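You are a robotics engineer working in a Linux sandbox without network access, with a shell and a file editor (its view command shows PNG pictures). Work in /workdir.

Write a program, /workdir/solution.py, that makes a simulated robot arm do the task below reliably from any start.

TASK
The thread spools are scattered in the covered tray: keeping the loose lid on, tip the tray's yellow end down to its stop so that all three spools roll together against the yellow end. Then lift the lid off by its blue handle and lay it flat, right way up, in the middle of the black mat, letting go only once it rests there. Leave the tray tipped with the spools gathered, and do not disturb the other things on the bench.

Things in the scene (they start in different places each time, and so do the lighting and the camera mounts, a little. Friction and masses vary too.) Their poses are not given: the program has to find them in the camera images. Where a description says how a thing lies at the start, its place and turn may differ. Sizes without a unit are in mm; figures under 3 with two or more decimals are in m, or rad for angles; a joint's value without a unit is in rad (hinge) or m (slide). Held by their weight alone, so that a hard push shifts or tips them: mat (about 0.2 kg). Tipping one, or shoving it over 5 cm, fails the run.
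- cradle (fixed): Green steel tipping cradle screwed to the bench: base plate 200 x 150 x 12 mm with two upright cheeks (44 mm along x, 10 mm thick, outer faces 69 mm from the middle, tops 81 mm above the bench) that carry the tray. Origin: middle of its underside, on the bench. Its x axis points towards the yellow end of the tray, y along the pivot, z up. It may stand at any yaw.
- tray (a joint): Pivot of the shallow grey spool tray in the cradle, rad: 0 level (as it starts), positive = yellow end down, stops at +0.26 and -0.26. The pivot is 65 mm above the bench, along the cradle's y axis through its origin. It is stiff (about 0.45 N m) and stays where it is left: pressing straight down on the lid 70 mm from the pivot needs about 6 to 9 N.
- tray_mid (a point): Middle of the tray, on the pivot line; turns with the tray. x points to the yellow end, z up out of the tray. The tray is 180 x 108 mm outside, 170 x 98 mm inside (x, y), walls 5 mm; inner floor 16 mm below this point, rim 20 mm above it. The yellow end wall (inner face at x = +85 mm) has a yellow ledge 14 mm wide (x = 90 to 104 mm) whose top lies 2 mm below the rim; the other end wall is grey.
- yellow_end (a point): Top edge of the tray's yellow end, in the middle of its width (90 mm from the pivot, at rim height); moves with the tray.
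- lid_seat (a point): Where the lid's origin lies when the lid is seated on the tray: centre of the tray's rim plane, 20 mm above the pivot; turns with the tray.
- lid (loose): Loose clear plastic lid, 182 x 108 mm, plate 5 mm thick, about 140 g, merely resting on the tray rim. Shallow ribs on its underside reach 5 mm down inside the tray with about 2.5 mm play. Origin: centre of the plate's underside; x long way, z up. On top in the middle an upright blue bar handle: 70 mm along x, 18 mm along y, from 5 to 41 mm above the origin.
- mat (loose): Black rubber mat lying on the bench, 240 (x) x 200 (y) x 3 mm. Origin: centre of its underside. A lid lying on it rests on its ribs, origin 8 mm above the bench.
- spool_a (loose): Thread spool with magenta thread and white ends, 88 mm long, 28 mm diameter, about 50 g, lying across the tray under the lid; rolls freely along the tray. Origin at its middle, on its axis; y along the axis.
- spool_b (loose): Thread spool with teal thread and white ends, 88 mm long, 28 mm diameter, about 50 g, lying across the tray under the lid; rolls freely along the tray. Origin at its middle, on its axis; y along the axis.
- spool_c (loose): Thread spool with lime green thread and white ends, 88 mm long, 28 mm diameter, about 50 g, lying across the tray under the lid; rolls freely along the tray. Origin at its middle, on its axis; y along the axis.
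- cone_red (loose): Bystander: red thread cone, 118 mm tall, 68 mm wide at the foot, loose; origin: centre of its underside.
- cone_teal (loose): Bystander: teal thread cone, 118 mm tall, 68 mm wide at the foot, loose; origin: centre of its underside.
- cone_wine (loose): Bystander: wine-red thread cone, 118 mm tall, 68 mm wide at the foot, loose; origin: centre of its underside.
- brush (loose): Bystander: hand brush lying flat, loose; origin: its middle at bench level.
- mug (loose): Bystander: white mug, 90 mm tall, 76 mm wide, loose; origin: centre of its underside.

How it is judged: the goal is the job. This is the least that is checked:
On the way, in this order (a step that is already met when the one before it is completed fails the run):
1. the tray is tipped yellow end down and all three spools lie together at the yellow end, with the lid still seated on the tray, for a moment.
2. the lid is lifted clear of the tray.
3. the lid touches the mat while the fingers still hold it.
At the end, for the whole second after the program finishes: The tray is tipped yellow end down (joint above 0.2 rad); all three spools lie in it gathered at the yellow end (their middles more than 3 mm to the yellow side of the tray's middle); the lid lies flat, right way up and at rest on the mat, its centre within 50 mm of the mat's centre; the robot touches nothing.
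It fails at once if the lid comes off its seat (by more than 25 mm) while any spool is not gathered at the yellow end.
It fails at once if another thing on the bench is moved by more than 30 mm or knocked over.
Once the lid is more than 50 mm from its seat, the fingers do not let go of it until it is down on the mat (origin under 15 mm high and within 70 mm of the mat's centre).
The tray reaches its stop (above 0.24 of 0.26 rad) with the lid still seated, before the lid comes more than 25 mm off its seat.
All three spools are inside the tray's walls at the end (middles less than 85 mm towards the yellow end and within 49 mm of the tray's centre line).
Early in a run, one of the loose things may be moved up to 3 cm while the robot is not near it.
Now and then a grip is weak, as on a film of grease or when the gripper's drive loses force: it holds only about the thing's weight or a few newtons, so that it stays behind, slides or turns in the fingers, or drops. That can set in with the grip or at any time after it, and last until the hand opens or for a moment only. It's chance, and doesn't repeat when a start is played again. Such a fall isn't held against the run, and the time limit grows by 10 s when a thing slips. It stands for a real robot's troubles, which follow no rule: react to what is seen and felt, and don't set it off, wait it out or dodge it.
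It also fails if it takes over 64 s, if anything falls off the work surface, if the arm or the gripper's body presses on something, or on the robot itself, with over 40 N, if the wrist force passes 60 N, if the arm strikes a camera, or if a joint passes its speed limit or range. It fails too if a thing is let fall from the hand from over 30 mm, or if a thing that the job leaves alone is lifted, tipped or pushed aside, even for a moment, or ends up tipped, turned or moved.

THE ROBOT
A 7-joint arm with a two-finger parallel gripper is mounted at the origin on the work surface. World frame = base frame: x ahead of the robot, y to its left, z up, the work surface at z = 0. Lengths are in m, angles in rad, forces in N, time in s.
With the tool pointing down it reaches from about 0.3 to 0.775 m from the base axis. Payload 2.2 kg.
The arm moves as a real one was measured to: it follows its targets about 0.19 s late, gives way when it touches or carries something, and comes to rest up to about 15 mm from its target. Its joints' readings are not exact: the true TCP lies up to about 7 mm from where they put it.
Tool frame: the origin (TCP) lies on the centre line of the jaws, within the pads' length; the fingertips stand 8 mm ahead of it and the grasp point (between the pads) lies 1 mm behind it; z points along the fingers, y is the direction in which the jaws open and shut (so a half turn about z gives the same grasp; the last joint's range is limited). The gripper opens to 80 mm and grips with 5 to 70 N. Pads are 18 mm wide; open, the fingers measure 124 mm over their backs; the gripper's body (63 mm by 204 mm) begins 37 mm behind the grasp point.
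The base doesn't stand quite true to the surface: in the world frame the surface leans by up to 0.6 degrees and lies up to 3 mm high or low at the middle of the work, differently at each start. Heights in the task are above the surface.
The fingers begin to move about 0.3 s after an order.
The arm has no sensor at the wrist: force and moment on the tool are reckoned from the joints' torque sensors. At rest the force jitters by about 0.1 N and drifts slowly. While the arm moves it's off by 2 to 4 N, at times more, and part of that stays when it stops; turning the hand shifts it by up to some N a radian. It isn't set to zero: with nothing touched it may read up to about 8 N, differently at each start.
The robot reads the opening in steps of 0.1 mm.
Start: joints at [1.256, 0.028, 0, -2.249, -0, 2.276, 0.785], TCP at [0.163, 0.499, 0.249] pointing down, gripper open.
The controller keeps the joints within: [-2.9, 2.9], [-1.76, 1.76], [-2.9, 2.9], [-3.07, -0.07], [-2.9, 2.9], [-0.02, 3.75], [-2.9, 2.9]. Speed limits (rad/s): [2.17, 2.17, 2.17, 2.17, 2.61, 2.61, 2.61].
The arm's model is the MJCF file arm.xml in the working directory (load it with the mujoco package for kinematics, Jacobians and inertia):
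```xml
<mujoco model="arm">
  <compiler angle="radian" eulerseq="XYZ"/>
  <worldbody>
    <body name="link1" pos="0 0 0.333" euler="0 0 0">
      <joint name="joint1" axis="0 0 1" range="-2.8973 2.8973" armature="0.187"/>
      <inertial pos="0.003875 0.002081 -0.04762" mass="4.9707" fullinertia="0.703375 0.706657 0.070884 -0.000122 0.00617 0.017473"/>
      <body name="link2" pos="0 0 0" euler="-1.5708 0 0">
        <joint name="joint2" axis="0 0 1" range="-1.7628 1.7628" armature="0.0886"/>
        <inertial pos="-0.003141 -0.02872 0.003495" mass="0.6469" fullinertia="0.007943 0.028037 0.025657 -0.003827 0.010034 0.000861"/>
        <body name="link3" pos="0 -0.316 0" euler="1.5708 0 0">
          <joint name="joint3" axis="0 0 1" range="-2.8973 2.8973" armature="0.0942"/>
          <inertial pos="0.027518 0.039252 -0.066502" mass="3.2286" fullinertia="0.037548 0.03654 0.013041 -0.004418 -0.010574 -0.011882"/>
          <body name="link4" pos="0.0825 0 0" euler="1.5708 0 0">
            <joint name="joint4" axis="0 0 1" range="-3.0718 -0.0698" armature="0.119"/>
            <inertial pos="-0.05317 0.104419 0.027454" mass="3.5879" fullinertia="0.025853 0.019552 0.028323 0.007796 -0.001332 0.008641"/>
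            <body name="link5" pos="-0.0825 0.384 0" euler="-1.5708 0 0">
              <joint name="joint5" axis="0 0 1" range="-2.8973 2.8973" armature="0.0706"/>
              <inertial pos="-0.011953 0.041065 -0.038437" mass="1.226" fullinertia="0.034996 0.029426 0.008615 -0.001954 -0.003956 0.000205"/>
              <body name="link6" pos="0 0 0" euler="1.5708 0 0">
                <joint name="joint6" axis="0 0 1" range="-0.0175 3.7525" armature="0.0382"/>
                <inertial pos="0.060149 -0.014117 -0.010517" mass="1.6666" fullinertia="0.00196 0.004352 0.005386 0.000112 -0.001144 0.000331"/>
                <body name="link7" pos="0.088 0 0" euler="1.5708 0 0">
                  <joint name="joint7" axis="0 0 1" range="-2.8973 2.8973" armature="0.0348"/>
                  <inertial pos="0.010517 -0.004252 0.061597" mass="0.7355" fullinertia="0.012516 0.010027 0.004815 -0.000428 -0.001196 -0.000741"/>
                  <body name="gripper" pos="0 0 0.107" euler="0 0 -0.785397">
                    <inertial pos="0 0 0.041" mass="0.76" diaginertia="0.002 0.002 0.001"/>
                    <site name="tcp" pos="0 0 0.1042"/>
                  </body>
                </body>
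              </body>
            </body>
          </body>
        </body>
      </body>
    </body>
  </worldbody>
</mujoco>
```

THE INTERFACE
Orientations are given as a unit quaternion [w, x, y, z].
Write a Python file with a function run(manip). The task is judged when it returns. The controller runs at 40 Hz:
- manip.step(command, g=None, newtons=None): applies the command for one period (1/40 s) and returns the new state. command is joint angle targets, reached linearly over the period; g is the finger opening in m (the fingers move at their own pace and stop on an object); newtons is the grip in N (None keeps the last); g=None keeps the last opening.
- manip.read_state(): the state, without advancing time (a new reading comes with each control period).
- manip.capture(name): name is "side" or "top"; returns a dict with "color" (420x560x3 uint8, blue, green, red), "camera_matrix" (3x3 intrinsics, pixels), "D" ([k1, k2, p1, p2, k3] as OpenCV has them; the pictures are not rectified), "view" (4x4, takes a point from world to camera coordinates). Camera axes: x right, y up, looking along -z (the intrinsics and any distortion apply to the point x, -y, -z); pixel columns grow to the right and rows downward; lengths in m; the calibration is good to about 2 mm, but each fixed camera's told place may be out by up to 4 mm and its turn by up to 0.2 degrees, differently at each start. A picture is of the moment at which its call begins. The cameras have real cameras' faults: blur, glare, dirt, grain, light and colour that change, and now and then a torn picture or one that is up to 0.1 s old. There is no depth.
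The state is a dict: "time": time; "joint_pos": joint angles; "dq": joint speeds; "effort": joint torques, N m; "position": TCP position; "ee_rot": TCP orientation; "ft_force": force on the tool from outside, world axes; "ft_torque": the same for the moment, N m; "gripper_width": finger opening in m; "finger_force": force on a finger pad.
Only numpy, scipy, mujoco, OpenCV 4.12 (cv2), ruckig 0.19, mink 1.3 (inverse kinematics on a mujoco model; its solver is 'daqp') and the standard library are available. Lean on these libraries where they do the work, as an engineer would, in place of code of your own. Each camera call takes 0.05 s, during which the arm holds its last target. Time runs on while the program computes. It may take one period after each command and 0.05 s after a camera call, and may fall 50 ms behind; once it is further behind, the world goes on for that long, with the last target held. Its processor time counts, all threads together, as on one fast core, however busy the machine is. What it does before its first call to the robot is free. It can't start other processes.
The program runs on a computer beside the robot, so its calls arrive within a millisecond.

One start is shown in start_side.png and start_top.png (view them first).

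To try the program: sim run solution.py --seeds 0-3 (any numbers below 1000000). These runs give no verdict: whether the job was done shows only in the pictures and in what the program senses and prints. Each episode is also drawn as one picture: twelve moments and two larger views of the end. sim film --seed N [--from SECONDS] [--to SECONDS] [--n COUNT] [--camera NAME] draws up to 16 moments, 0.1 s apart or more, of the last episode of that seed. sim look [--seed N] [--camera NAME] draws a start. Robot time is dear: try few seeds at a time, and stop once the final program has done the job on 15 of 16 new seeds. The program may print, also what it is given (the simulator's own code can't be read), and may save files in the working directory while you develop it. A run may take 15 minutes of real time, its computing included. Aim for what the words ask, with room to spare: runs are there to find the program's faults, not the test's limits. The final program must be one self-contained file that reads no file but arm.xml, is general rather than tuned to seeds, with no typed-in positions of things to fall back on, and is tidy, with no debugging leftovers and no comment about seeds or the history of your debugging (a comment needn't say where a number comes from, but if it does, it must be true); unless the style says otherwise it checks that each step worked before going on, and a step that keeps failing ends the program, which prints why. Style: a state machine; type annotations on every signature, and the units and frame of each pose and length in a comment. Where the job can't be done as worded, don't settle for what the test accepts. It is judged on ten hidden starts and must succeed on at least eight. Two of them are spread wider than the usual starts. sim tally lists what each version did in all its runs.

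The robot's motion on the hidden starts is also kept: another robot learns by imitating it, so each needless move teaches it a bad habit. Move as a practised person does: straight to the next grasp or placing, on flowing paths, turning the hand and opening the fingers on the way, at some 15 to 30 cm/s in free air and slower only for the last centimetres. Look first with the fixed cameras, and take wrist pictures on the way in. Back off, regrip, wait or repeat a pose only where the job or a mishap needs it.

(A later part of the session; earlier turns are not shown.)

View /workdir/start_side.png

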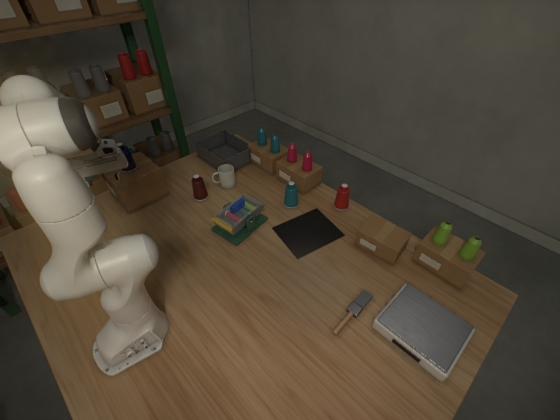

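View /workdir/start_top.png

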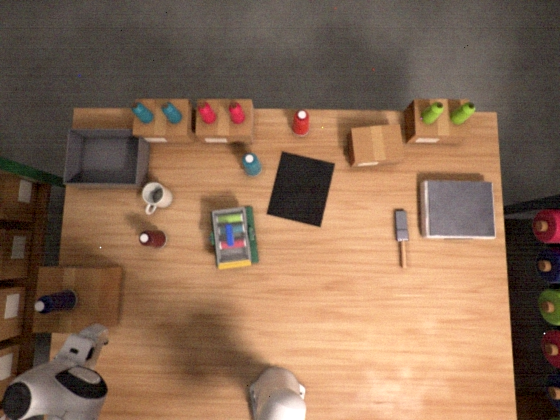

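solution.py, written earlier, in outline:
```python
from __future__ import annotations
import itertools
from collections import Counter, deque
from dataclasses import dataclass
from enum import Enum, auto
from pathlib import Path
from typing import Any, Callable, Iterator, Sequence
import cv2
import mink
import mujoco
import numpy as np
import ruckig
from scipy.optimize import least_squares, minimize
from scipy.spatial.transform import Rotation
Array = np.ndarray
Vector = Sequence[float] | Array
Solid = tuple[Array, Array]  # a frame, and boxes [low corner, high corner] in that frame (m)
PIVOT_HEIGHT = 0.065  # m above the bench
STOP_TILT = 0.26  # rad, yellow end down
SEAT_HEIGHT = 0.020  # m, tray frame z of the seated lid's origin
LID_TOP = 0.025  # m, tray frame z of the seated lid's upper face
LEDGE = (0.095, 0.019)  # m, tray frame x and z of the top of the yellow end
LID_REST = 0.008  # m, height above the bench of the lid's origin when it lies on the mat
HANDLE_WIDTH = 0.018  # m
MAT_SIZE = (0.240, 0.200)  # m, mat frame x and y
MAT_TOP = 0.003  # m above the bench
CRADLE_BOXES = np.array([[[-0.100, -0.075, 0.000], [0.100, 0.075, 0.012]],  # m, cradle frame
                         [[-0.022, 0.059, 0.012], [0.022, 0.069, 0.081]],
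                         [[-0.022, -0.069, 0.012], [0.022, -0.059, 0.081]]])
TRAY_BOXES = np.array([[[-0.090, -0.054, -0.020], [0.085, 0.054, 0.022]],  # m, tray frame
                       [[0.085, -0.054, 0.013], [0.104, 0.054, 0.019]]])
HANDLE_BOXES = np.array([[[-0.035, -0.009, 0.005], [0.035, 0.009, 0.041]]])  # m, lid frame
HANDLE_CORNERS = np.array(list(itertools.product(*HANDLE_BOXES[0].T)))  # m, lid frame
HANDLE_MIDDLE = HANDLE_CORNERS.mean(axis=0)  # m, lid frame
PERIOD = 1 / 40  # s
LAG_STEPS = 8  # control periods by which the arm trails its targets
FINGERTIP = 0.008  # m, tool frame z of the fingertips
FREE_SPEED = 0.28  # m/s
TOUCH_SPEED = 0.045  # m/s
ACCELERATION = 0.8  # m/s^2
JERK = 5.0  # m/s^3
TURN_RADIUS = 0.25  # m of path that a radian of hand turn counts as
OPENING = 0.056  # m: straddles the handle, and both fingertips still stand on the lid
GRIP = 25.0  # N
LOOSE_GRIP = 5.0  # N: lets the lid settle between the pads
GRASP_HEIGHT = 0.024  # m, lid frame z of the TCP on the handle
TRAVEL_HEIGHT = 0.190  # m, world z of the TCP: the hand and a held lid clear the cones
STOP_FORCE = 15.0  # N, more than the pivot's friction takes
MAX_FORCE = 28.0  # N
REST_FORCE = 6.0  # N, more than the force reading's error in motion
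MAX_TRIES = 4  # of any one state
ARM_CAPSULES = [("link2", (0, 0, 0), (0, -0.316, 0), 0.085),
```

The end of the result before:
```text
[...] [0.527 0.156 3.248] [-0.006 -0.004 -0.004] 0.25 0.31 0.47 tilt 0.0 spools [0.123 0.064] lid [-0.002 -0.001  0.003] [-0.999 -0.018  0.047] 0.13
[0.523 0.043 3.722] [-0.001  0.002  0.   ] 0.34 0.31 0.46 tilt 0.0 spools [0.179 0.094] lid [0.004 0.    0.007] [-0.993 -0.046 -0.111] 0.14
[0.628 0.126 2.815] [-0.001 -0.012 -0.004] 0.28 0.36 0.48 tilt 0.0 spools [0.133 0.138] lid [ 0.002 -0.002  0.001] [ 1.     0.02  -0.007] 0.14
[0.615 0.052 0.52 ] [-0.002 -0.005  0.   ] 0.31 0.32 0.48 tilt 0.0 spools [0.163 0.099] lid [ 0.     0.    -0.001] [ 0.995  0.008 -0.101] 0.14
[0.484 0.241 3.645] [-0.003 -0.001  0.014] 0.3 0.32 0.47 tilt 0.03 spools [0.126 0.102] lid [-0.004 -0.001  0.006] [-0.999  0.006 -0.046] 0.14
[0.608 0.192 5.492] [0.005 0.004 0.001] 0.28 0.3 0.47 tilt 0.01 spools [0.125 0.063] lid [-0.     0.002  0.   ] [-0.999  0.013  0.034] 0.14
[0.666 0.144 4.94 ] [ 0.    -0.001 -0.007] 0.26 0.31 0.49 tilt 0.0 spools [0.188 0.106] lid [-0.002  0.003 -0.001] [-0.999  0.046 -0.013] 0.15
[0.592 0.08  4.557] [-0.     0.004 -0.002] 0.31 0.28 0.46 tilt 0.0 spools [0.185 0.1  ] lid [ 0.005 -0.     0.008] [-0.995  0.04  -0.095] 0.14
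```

```bash
cd /workdir; sim run dev/wrap.py --seeds 0-3; ls logs
```

```text
seed 0: ran (12.48 s, 0.43 s of it while the program computed)
  peaks (forces smoothed over 0.04 s; joint_speed as a share of its limit): {'wrist_N': 25.01, 'joint_speed': 0.5}
  printed:
    survey 0.0-0.7; tip 0.7-4.0; check_tray 4.0-4.1; grasp 4.1-6.0; carry 6.0-9.5; release 9.5-11.1; verify 11.1-11.2; DONE
    cradle [0.524 0.154] -3.04 seat_err 0.006 felt True
seed 1: ran (20.9 s, 0.42 s of it while the program computed)
  peaks (forces smoothed over 0.04 s; joint_speed as a share of its limit): {'wrist_N': 34.17, 'joint_speed': 0.43}
  printed:
    survey 0.0-0.7; tip 0.7-4.4; check_tray 4.4-5.3; grasp 5.3-7.2; carry 7.2-10.8; release 10.8-12.4; step_aside 12.5-14.7; 14.7 s: the tray or the spools have moved back; going to TIP
    verify 12.4-15.0; tip 15.0-19.5; verify 19.5-19.6; DONE
    cradle [0.627 0.121] 2.81 seat_err 0.0014 felt False
seed 2: ran (13.68 s, 0.46 s of it while the program computed)
  peaks (forces smoothed over 0.04 s; joint_speed as a share of its limit): {'wrist_N': 23.35, 'joint_speed': 0.53}
  printed:
    survey 0.0-0.8; tip 0.8-4.6; check_tray 4.6-5.5; grasp 5.5-7.3; carry 7.3-10.7; release 10.7-12.3; verify 12.3-12.4; DONE
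    cradle [0.523 0.044] -2.56 seat_err 0.0022 felt True
seed 3: ran (13.34 s, 0.47 s of it while the program computed)
  peaks (forces smoothed over 0.04 s; joint_speed as a share of its limit): {'wrist_N': 18.28, 'joint_speed': 0.36}
  printed:
    survey 0.0-0.8; tip 0.8-5.2; check_tray 5.2-5.3; grasp 5.3-7.3; carry 7.3-10.3; release 10.3-11.9; verify 11.9-12.0; DONE
    cradle [0.614 0.05 ] 0.52 seat_err 0.0049 felt True
seed 0 drawn, picture: /workdir/pics/film_14_0.png
seed 1 drawn, picture: /workdir/pics/film_14_1.png
seed 2 drawn, picture: /workdir/pics/film_14_2.png
seed 3 drawn, picture: /workdir/pics/film_14_3.png
4 run
p_0.523.pkl
p_0.613.pkl
r_523_44.pkl
r_524_154.pkl
r_614_50.pkl
r_627_121.pkl
```

```bash
cd /workdir; cat > dev/an.py <<'E'
import sys,pickle,glob,cv2,numpy as np
sys.path.insert(0,'.')
import solution as S
np.set_printoptions(precision=3,suppress=True,linewidth=220)
rows=[]
def views(l): return [S.View(n,l['caps'][i::2],l['shifts'][n],l['spheres']) for i,n in enumerate(('top','side'))]
if __name__=='__main__':
  tiles=[]
  for f in sys.argv[1:]:
    d=pickle.load(open(f,'rb')); C=d['cradle']; print(f)
    for l in d['looks'][1:]:
        if l['tag'] not in('check_tray','verify'): continue
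        vs=views(l); cov=l['tag']=='check_tray'
        print(' ',l['tag'],len(l['caps']),'tilt',S.measure_tilt(vs,C,cov),[round(S.measure_tilt([v],C,cov),2) for v in vs],S.spools_gathered(vs,C,cov),*[S.grey_half_colours(v,C,.26,cov) for v in vs])
        if not cov:
            L,m=S.fit_lid(vs,(*l['lid'][:3,3],S.heading(l['lid']),0),(.02,.02,.002,.1,.02)); print('     lid',round(m,2),(np.linalg.inv(d['mat'])@L)[:3,3])
        for v in vs:
            u=v.project(S.transform(C,[0,0,.06])).astype(int)
            im=cv2.resize(np.clip(v.colour*200,0,255).astype(np.uint8)[u[1]-40:u[1]+40,u[0]-40:u[0]+40],None,fx=4,fy=4,interpolation=cv2.INTER_CUBIC)
            x,y=np.meshgrid(np.arange(-.07,-.014,.007),[-.036,-.025,-.014,.014,.025,.036]); P=S.transform(S.tray_frame(C,.26),np.dstack([x,y,0*x+.01])).reshape(-1,3)
            for p in (v.project(v.visible_edges(S.solids(C,.26,cov)[1:])).reshape(-1,2)[::2]-u+40+.5)*4-.5: cv2.circle(im,tuple(np.round(p).astype(int)),1,(0,0,255),-1)
            for p in (v.project(P[v.sees(P,S.solids(C,.26,cov)[2:])])-u+40+.5)*4-.5: cv2.circle(im,tuple(np.round(p).astype(int)),1,(0,255,0),-1)
            tiles.append(im)
  tiles+=[0*im]*(-len(tiles)%6)
  cv2.imwrite('pics/z.png',np.vstack([np.hstack(tiles[i:i+6]) for i in range(0,len(tiles),6)]))
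E
python dev/an.py logs/r_*.pkl
cat > dev/tr.py <<'E'
import sys,pickle,numpy as np
np.set_printoptions(precision=1,suppress=True,linewidth=220,floatmode='fixed')
d=pickle.load(open(sys.argv[1],'rb')); a,b,n=map(float,sys.argv[2:5])
for i,(tag,p,trim,tr,push,s) in enumerate(d['log']):
    if a<=s['time']<=b and i%n==0: print(f"{s['time']:.2f} {tag[:6]:6}",p[:3]*1e3,'meas',s['position']*1e3,'trim',trim*1e3,int(tr),f'push {push:.1f}',s['ft_force'],f"{s['gripper_width']*1e3:.1f} {s['finger_force']:.1f}")
E
python dev/tr.py logs/r_524_154.pkl 2.4 12 4
```

View /workdir/pics/z.png

```text
logs/r_523_44.pkl
  check_tray 2 tilt 0.27 [0.31, 0.26] False [0.077 0.079 0.079 0.068 0.043 0.066 0.079 0.079 0.072] [0.001 0.001 0.001 0.001   nan   nan   nan   nan   nan]
  check_tray 6 tilt 0.26 [0.31, 0.26] True [0.011 0.009 0.007 0.008 0.009 0.007 0.011 0.009 0.009] [0.001 0.001 0.001 0.001 0.001   nan   nan   nan   nan]
  verify 2 tilt 0.27 [0.0, 0.26] True [0.04  0.038 0.024 0.034 0.036 0.038 0.04  0.038 0.035] [0.011 0.008 0.009 0.009 0.01  0.01  0.011 0.011 0.011]
     lid 0.97 [0.001 0.007 0.008]
logs/r_524_154.pkl
  check_tray 2 tilt 0.23 [0.18, 0.23] True [0.046 0.046 0.047 0.047 0.047 0.048 0.039 0.031 0.048] [0.022 0.016 0.022 0.017 0.02  0.02  0.02  0.02  0.02 ]
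  verify 2 tilt 0.25 [0.26, 0.25] True [0.009 0.006 0.005 0.007 0.008 0.009 0.009 0.009 0.008] [0.001 0.001 0.001 0.001 0.001 0.001 0.001 0.001 0.001]
     lid 0.97 [0.001 0.008 0.008]
logs/r_614_50.pkl
  check_tray 2 tilt 0.27 [0.31, 0.27] True [0.025 0.024 0.024 0.021 0.015 0.015 0.019 0.023 0.025] [0.022 0.017 0.022 0.022 0.02  0.018 0.015 0.014 0.019]
  verify 2 tilt 0.25 [0.23, 0.32] True [0.046 0.047 0.047 0.046 0.045 0.044 0.043 0.034 0.047] [0.239 0.245 0.244 0.236 0.216 0.168 0.157 0.227 0.245]
     lid 0.96 [0.009 0.005 0.008]
logs/r_627_121.pkl
  check_tray 2 tilt 0.25 [0.24, 0.26] False [0.054 0.053 0.053 0.053 0.051 0.039 0.043 0.054 0.053] [0.019 0.019 0.019 0.015 0.024 0.02  0.02  0.02  0.024]
  check_tray 6 tilt 0.25 [0.23, 0.25] True [0.007 0.007 0.007 0.007 0.007 0.004 0.004 0.006 0.007] [0.021 0.021 0.021 0.016 0.021 0.021 0.021 0.02  0.02 ]
  verify 2 tilt 0.2 [0.19, 0.21] True [0.007 0.007 0.008 0.007 0.007 0.006 0.006 0.004 0.008] [nan nan nan nan nan nan nan nan nan]
     lid 0.98 [0.01  0.011 0.008]
  verify 6 tilt 0.17 [0.19, 0.24] True [0.006 0.007 0.007 0.006 0.006 0.005 0.005 0.004 0.007] [0.006 0.006 0.006 0.005 0.005 0.006 0.006 0.005 0.006]
     lid 0.97 [0.007 0.009 0.01 ]
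  verify 2 tilt 0.26 [0.14, 0.26] True [0.028 0.019 0.017 0.021 0.025 0.027 0.028 0.028 0.026] [0.009 0.004 0.006 0.006 0.006 0.008 0.008 0.009 0.009]
     lid 0.97 [0.007 0.009 0.01 ]
2.46 tip    [422.3 184.3 191.9] meas [384.0 219.3 208.4] trim [-1.5 -0.9  3.2] 1 push 2.2 [ 4.9  2.6 -5.2] 56.0 0.0
2.56 tip    [437.2 166.4 177.7] meas [400.0 197.9 203.4] trim [-0.1  0.5  1.9] 1 push 1.9 [ 5.6  1.7 -4.6] 56.0 0.0
2.66 tip    [447.2 154.2 158.4] meas [415.7 178.0 194.8] trim [1.4 2.1 0.9] 1 push 0.6 [ 4.6  0.8 -4.4] 56.0 0.0
2.76 tip    [452.2 148.2 139.1] meas [429.6 161.7 181.2] trim [3.0 3.8 0.4] 1 push -0.1 [ 6.1  0.1 -4.2] 56.0 0.0
2.86 tip    [453.3 146.9 124.4] meas [440.0 151.3 162.6] trim [4.4 5.2 0.2] 1 push 1.0 [ 4.7 -0.6 -4.1] 56.0 0.0
2.96 tip    [453.3 146.9 115.5] meas [446.0 147.2 142.3] trim [5.9 6.1 0.2] 1 push 0.0 [ 6.6 -0.2 -3.6] 56.0 0.0
3.06 tip    [453.3 146.9 109.8] meas [448.9 147.9 124.7] trim [7.3 6.2 0.2] 1 push -1.6 [ 8.9  1.3 -6.5] 56.0 0.0
3.16 tip    [453.3 146.9 105.3] meas [451.1 149.3 112.7] trim [8.2 5.8 0.2] 1 push -1.6 [ 6.2 -1.3 -6.3] 56.0 0.0
3.26 tip    [453.3 146.9 100.8] meas [453.1 150.3 105.9] trim [8.5 5.3 0.6] 0 push 1.0 [ 6.0 -0.3 -4.0] 56.0 0.0
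3.36 tip    [453.3 146.9  96.3] meas [455.2 151.2 104.4] trim [8.5 5.3 0.6] 0 push 7.2 [ 2.9 -1.1  0.1] 56.0 2.0
3.46 tip    [453.3 146.9  91.8] meas [455.3 151.3 104.3] trim [8.5 5.3 0.6] 0 push 7.7 [-0.1 -2.1  3.4] 56.0 3.6
3.56 tip    [453.3 146.9  87.3] meas [455.2 151.4 103.5] trim [8.5 5.3 0.6] 0 push 9.2 [-1.3 -2.0  3.8] 56.0 3.9
3.66 tip    [453.3 146.9  82.8] meas [454.5 151.4 100.9] trim [8.5 5.3 0.6] 0 push 8.5 [-0.9 -2.5  3.0] 56.0 4.1
3.76 tip    [453.3 146.9  78.3] meas [453.6 151.3  96.7] trim [8.5 5.3 0.6] 0 push 7.6 [-1.2 -1.2  2.6] 56.0 4.3
3.86 tip    [453.3 146.9  73.8] meas [452.7 151.3  91.7] trim [8.5 5.3 0.6] 0 push 9.1 [-1.5 -2.7  3.8] 56.0 4.4
3.96 tip    [453.3 146.9  69.3] meas [452.0 151.3  86.6] trim [8.5 5.3 0.6] 0 push 8.3 [-4.5 -2.5 11.7] 56.0 10.3
4.16 grasp  [453.2 146.9  68.5] meas [452.0 151.4  86.4] trim [8.5 5.3 0.6] 0 push 19.3 [-6.8 -2.1 14.1] 56.0 10.3
4.26 grasp  [452.6 146.8  72.6] meas [452.0 151.4  86.4] trim [8.5 5.3 0.6] 0 push 19.5 [-6.6 -2.3 14.0] 56.0 10.4
4.36 grasp  [451.1 146.6  82.4] meas [452.0 151.4  86.5] trim [8.5 5.3 0.6] 0 push 19.2 [-7.3 -2.9 12.2] 56.0 10.0
4.46 grasp  [449.3 146.5  93.9] meas [451.9 151.6  86.8] trim [8.5 5.3 0.6] 0 push 12.0 [-3.4 -2.4  4.8] 56.0 5.8
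4.56 grasp  [449.1 146.4 102.3] meas [451.8 151.8  87.2] trim [8.5 5.3 0.6] 0 push 4.7 [ 2.8 -0.2 -4.0] 56.0 0.8
4.66 grasp  [454.9 147.0 105.5] meas [454.9 153.1  89.9] trim [8.5 5.3 0.6] 0 push 0.2 [ 3.4  0.2 -5.8] 56.0 0.0
4.76 grasp  [468.2 148.4 107.4] meas [457.9 152.5  93.4] trim [7.9 4.9 0.9] 1 push 0.1 [ 4.4  0.1 -6.6] 56.0 0.0
4.86 grasp  [484.9 150.2 109.7] meas [463.3 152.0  97.4] trim [6.2 3.6 3.2] 1 push 0.0 [ 3.5 -0.8 -6.6] 56.0 0.0
4.96 grasp  [500.0 151.8 111.8] meas [473.7 152.8 103.9] trim [5.8 2.5 5.1] 1 push -0.7 [ 2.7  0.7 -7.2] 56.0 0.0
5.06 grasp  [509.0 152.7 113.0] meas [487.2 152.3 111.5] trim [5.7 1.7 5.6] 1 push 1.8 [ 5.7 -0.7 -4.9] 56.0 0.0
5.16 grasp  [511.3 153.0 113.3] meas [500.4 152.4 117.6] trim [5.7 1.4 4.8] 1 push 1.4 [ 3.4 -1.0 -4.4] 56.0 0.0
5.26 grasp  [511.4 153.0 113.3] meas [509.2 153.1 120.1] trim [5.9 1.3 3.2] 1 push 1.8 [ 4.7 -1.4 -3.3] 56.0 0.0
5.36 grasp  [511.4 153.0 113.3] meas [512.8 153.8 118.9] trim [5.8 1.2 1.5] 1 push -0.5 [ 4.8  0.3 -4.1] 56.0 0.0
5.46 grasp  [511.4 153.0 113.3] meas [512.9 153.8 115.8] trim [5.4 1.0 0.4] 1 push 0.0 [ 5.1 -0.7 -3.9] 56.0 0.0
5.56 grasp  [511.4 153.0 113.3] meas [512.1 153.6 112.9] trim [5.1 0.8 0.1] 1 push -0.5 [ 5.6 -0.4 -4.3] 53.9 0.0
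5.66 grasp  [511.4 153.0 113.3] meas [511.5 153.4 111.4] trim [5.0 0.7 0.4] 1 push -0.3 [ 5.5 -0.3 -4.4] 45.2 0.0
5.86 grasp  [511.4 153.0 113.3] meas [511.5 153.4 111.1] trim [5.0 0.7 0.5] 0 push -0.3 [ 5.9 -0.3 -4.4] 25.3 0.0
5.96 grasp  [511.4 153.0 113.3] meas [511.6 153.4 111.2] trim [5.0 0.7 0.5] 0 push 0.8 [ 4.6 -1.3 -3.1] 17.9 24.9
6.06 carry  [511.2 153.0 114.2] meas [511.6 153.4 111.2] trim [5.0 0.7 0.5] 0 push 1.1 [ 4.6 -1.0 -3.1] 17.9 24.9
6.16 carry  [509.9 152.8 119.1] meas [511.7 153.4 111.2] trim [5.0 0.7 0.5] 0 push 1.4 [ 4.7 -0.6 -3.4] 17.9 18.9
6.26 carry  [507.9 152.6 127.3] meas [511.8 153.5 111.4] trim [5.0 0.7 0.5] 0 push 0.4 [ 5.2 -0.6 -4.6] 17.9 16.3
6.36 carry  [506.5 152.5 137.3] meas [512.2 153.1 112.4] trim [5.0 0.7 0.5] 0 push -2.4 [ 6.4  0.1 -6.6] 17.9 16.3
6.46 carry  [506.3 152.4 149.5] meas [511.9 152.4 115.6] trim [5.0 0.7 0.5] 0 push -2.9 [ 5.5  1.0 -7.2] 17.9 25.0
6.56 carry  [506.3 152.4 164.4] meas [510.7 151.7 122.5] trim [5.0 0.7 0.5] 0 push -4.3 [ 4.3  0.4 -8.7] 17.9 25.0
6.66 carry  [506.5 151.8 178.4] meas [510.1 149.9 134.7] trim [4.5 0.9 0.8] 1 push -3.8 [ 5.8  1.8 -8.3] 17.9 25.0
6.76 carry  [507.9 146.6 187.2] meas [510.6 148.8 151.6] trim [3.5 1.7 1.3] 1 push -4.7 [ 3.6  1.0 -8.5] 17.9 25.0
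6.86 carry  [511.5 134.0 189.9] meas [511.6 148.6 169.0] trim [2.3 2.8 1.8] 1 push -1.0 [ 5.5  1.7 -7.9] 17.9 25.0
6.96 carry  [517.2 113.7 190.0] meas [513.0 146.8 181.3] trim [0.9 3.7 3.0] 1 push 2.2 [ 4.4  1.3 -6.4] 17.9 25.0
7.06 carry  [524.4  88.0 190.0] meas [515.4 137.4 186.0] trim [-0.4  3.6  4.1] 1 push -0.3 [ 3.9  3.0 -6.8] 17.9 25.0
7.16 carry  [532.0  61.1 190.0] meas [519.3 118.0 186.0] trim [-1.4  3.2  5.1] 1 push 0.4 [ 5.4  2.2 -6.0] 17.9 25.0
7.26 carry  [539.6  34.1 190.0] meas [524.5  90.8 186.0] trim [-1.9  3.0  6.1] 1 push -1.8 [ 6.0  1.8 -8.7] 17.9 25.0
7.36 carry  [547.2   7.2 190.0] meas [529.9  60.3 187.3] trim [-1.8  3.0  7.0] 1 push -0.9 [ 4.9  0.9 -7.7] 17.9 25.0
7.46 carry  [554.7 -19.8 190.0] meas [535.6  30.5 189.9] trim [-1.1  3.3  7.5] 1 push -0.7 [ 6.1 -0.3 -8.4] 17.9 25.0
7.56 carry  [562.3 -46.7 190.0] meas [541.9   2.9 192.4] trim [0.3 3.7 7.3] 1 push 1.0 [ 5.6  1.8 -6.3] 17.9 25.0
7.66 carry  [569.9 -73.7 190.0] meas [549.0 -23.2 194.0] trim [1.8 4.1 6.5] 1 push -0.1 [ 6.4  0.7 -7.3] 17.9 25.0
7.76 carry  [ 577.5 -100.6  190.0] meas [556.9 -48.6 194.5] trim [3.3 4.6 5.4] 1 push -0.9 [ 6.4  1.1 -7.0] 17.9 25.0
7.86 carry  [ 585.1 -127.6  190.0] meas [565.3 -74.0 193.9] trim [4.6 4.9 4.3] 1 push 1.3 [ 7.0 -0.2 -5.8] 17.9 25.0
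7.96 carry  [ 592.7 -154.5  189.6] meas [573.8 -99.9 192.8] trim [5.6 5.2 3.4] 1 push -1.3 [ 3.7 -0.8 -7.0] 17.9 25.0
8.06 carry  [ 600.2 -181.5  185.3] meas [ 582.3 -126.1  191.4] trim [6.3 5.4 2.9] 1 push 0.2 [ 6.8  0.6 -7.2] 17.9 25.0
8.16 carry  [ 607.7 -207.9  173.5] meas [ 590.5 -152.4  189.5] trim [6.8 5.5 2.7] 1 push 0.2 [ 6.2 -0.4 -7.5] 17.9 25.0
8.26 carry  [ 613.9 -230.1  153.7] meas [ 598.4 -178.7  184.8] trim [7.1 5.5 2.8] 1 push 1.8 [ 5.2 -0.5 -5.9] 17.9 25.0
8.36 carry  [ 618.1 -244.9  128.0] meas [ 605.2 -203.7  174.0] trim [7.4 5.4 3.2] 1 push 3.3 [ 6.0 -2.0 -5.4] 17.9 25.0
8.46 carry  [ 620.1 -252.0  101.2] meas [ 609.2 -224.5  155.3] trim [8.0 5.0 3.7] 1 push 0.5 [ 6.6 -1.9 -5.3] 17.9 25.0
8.56 carry  [ 620.5 -253.5   78.3] meas [ 612.2 -238.8  130.3] trim [9.1 4.2 4.3] 1 push -1.1 [ 4.8 -0.9 -5.0] 17.9 25.0
8.66 carry  [ 620.5 -253.5   62.9] meas [ 614.9 -246.1  102.3] trim [10.5  2.9  4.7] 1 push -1.6 [ 4.5 -2.8 -6.3] 17.9 25.0
8.76 carry  [ 620.5 -253.5   53.8] meas [ 617.2 -247.7   77.0] trim [11.6  1.5  4.8] 1 push -1.6 [ 7.2 -1.2 -8.8] 17.9 25.0
8.86 carry  [ 620.5 -253.5   48.0] meas [ 619.0 -248.2   58.8] trim [12.2  0.4  4.8] 0 push -0.7 [ 5.6 -1.2 -6.6] 17.9 25.0
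8.96 carry  [ 620.5 -253.5   43.5] meas [ 621.1 -249.0   48.8] trim [12.2  0.4  4.8] 0 push -0.4 [ 4.1 -2.7 -7.0] 17.9 25.0
9.06 carry  [ 620.5 -253.5   39.0] meas [ 622.9 -249.7   44.4] trim [12.2  0.4  4.8] 0 push 0.1 [ 3.2 -2.8 -7.0] 17.9 25.0
9.16 carry  [ 620.5 -253.5   34.5] meas [ 624.1 -250.1   42.3] trim [12.2  0.4  4.8] 0 push 0.3 [ 4.1 -2.2 -6.4] 17.9 25.0
9.26 carry  [ 620.5 -253.5   30.0] meas [ 624.6 -250.3   40.1] trim [12.2  0.4  4.8] 0 push 1.2 [ 4.0 -2.4 -4.8] 17.9 25.0
9.36 carry  [ 620.5 -253.5   25.5] meas [ 624.6 -250.3   37.5] trim [12.2  0.4  4.8] 0 push 6.5 [ 2.5 -1.4 -0.6] 17.9 25.0
9.46 carry  [ 620.5 -253.5   21.0] meas [ 624.5 -250.4   37.0] trim [12.2  0.4  4.8] 0 push 6.9 [ 1.6 -1.7  0.4] 17.9 25.0
9.56 releas [ 620.5 -253.5   20.2] meas [ 624.5 -250.5   36.7] trim [12.2  0.4  4.8] 0 push 8.9 [ 1.0 -1.5  3.0] 17.9 25.1
9.66 releas [ 620.5 -253.5   24.1] meas [ 624.5 -250.5   36.7] trim [12.2  0.4  4.8] 0 push 9.8 [ 0.8 -1.7  2.9] 17.9 25.1
9.76 releas [ 620.5 -253.5   30.9] meas [ 624.7 -250.6   36.8] trim [12.2  0.4  4.8] 0 push 9.0 [ 1.1 -1.8  1.2] 17.9 25.1
9.86 releas [ 620.5 -253.5   36.0] meas [ 625.0 -250.8   36.7] trim [12.2  0.4  4.8] 0 push 2.6 [ 5.2 -2.1 -4.5] 21.9 0.0
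9.96 releas [ 620.5 -253.5   36.9] meas [ 625.7 -251.0   37.0] trim [12.2  0.4  4.8] 0 push 2.9 [ 5.0 -3.3 -4.1] 31.1 0.0
10.06 releas [ 620.5 -253.5   37.0] meas [ 626.9 -251.5   38.1] trim [12.2  0.4  4.8] 0 push 1.5 [ 4.6 -2.1 -4.9] 41.0 0.0
10.16 releas [ 620.5 -253.5   39.7] meas [ 627.6 -251.8   38.8] trim [12.2  0.4  4.8] 0 push 2.0 [ 5.2 -1.4 -4.7] 51.0 0.0
10.26 releas [ 620.5 -253.5   49.3] meas [ 628.0 -251.9   39.2] trim [12.2  0.4  4.8] 0 push 1.5 [ 4.9 -2.0 -5.4] 55.4 0.0
10.36 releas [ 620.5 -253.5   66.5] meas [ 629.3 -252.4   40.7] trim [12.2  0.4  4.8] 0 push 1.2 [ 4.8 -2.4 -5.4] 55.9 0.0
10.46 releas [ 620.5 -253.5   87.7] meas [ 632.0 -253.5   46.8] trim [12.2  0.4  4.8] 0 push -1.2 [ 5.8 -0.2 -8.8] 56.0 0.0
10.56 releas [ 620.5 -253.5  107.9] meas [ 634.6 -254.6   60.3] trim [12.2  0.4  4.8] 0 push -1.6 [ 5.2 -1.0 -7.7] 56.0 0.0
10.66 releas [ 620.5 -253.5  122.3] meas [ 636.7 -255.6   80.7] trim [12.2  0.4  4.8] 0 push -0.4 [ 7.2 -2.9 -7.2] 56.0 0.0
10.76 releas [ 620.5 -253.5  128.9] meas [ 638.1 -256.3  103.4] trim [12.2  0.4  4.8] 0 push 0.7 [ 3.9 -1.3 -5.4] 56.0 0.0
10.86 releas [ 620.5 -253.5  130.0] meas [ 638.8 -256.7  121.8] trim [12.2  0.4  4.8] 0 push 2.5 [ 5.1 -0.3 -4.4] 56.0 0.0
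10.96 releas [ 620.5 -253.5  130.0] meas [ 639.0 -256.8  131.7] trim [12.2  0.4  4.8] 0 push -0.2 [ 6.0 -0.7 -7.1] 56.0 0.0
11.06 releas [ 620.5 -253.5  130.0] meas [ 638.5 -256.7  133.2] trim [12.2  0.4  4.8] 0 push -0.9 [ 6.6 -1.5 -7.6] 56.0 0.0
```

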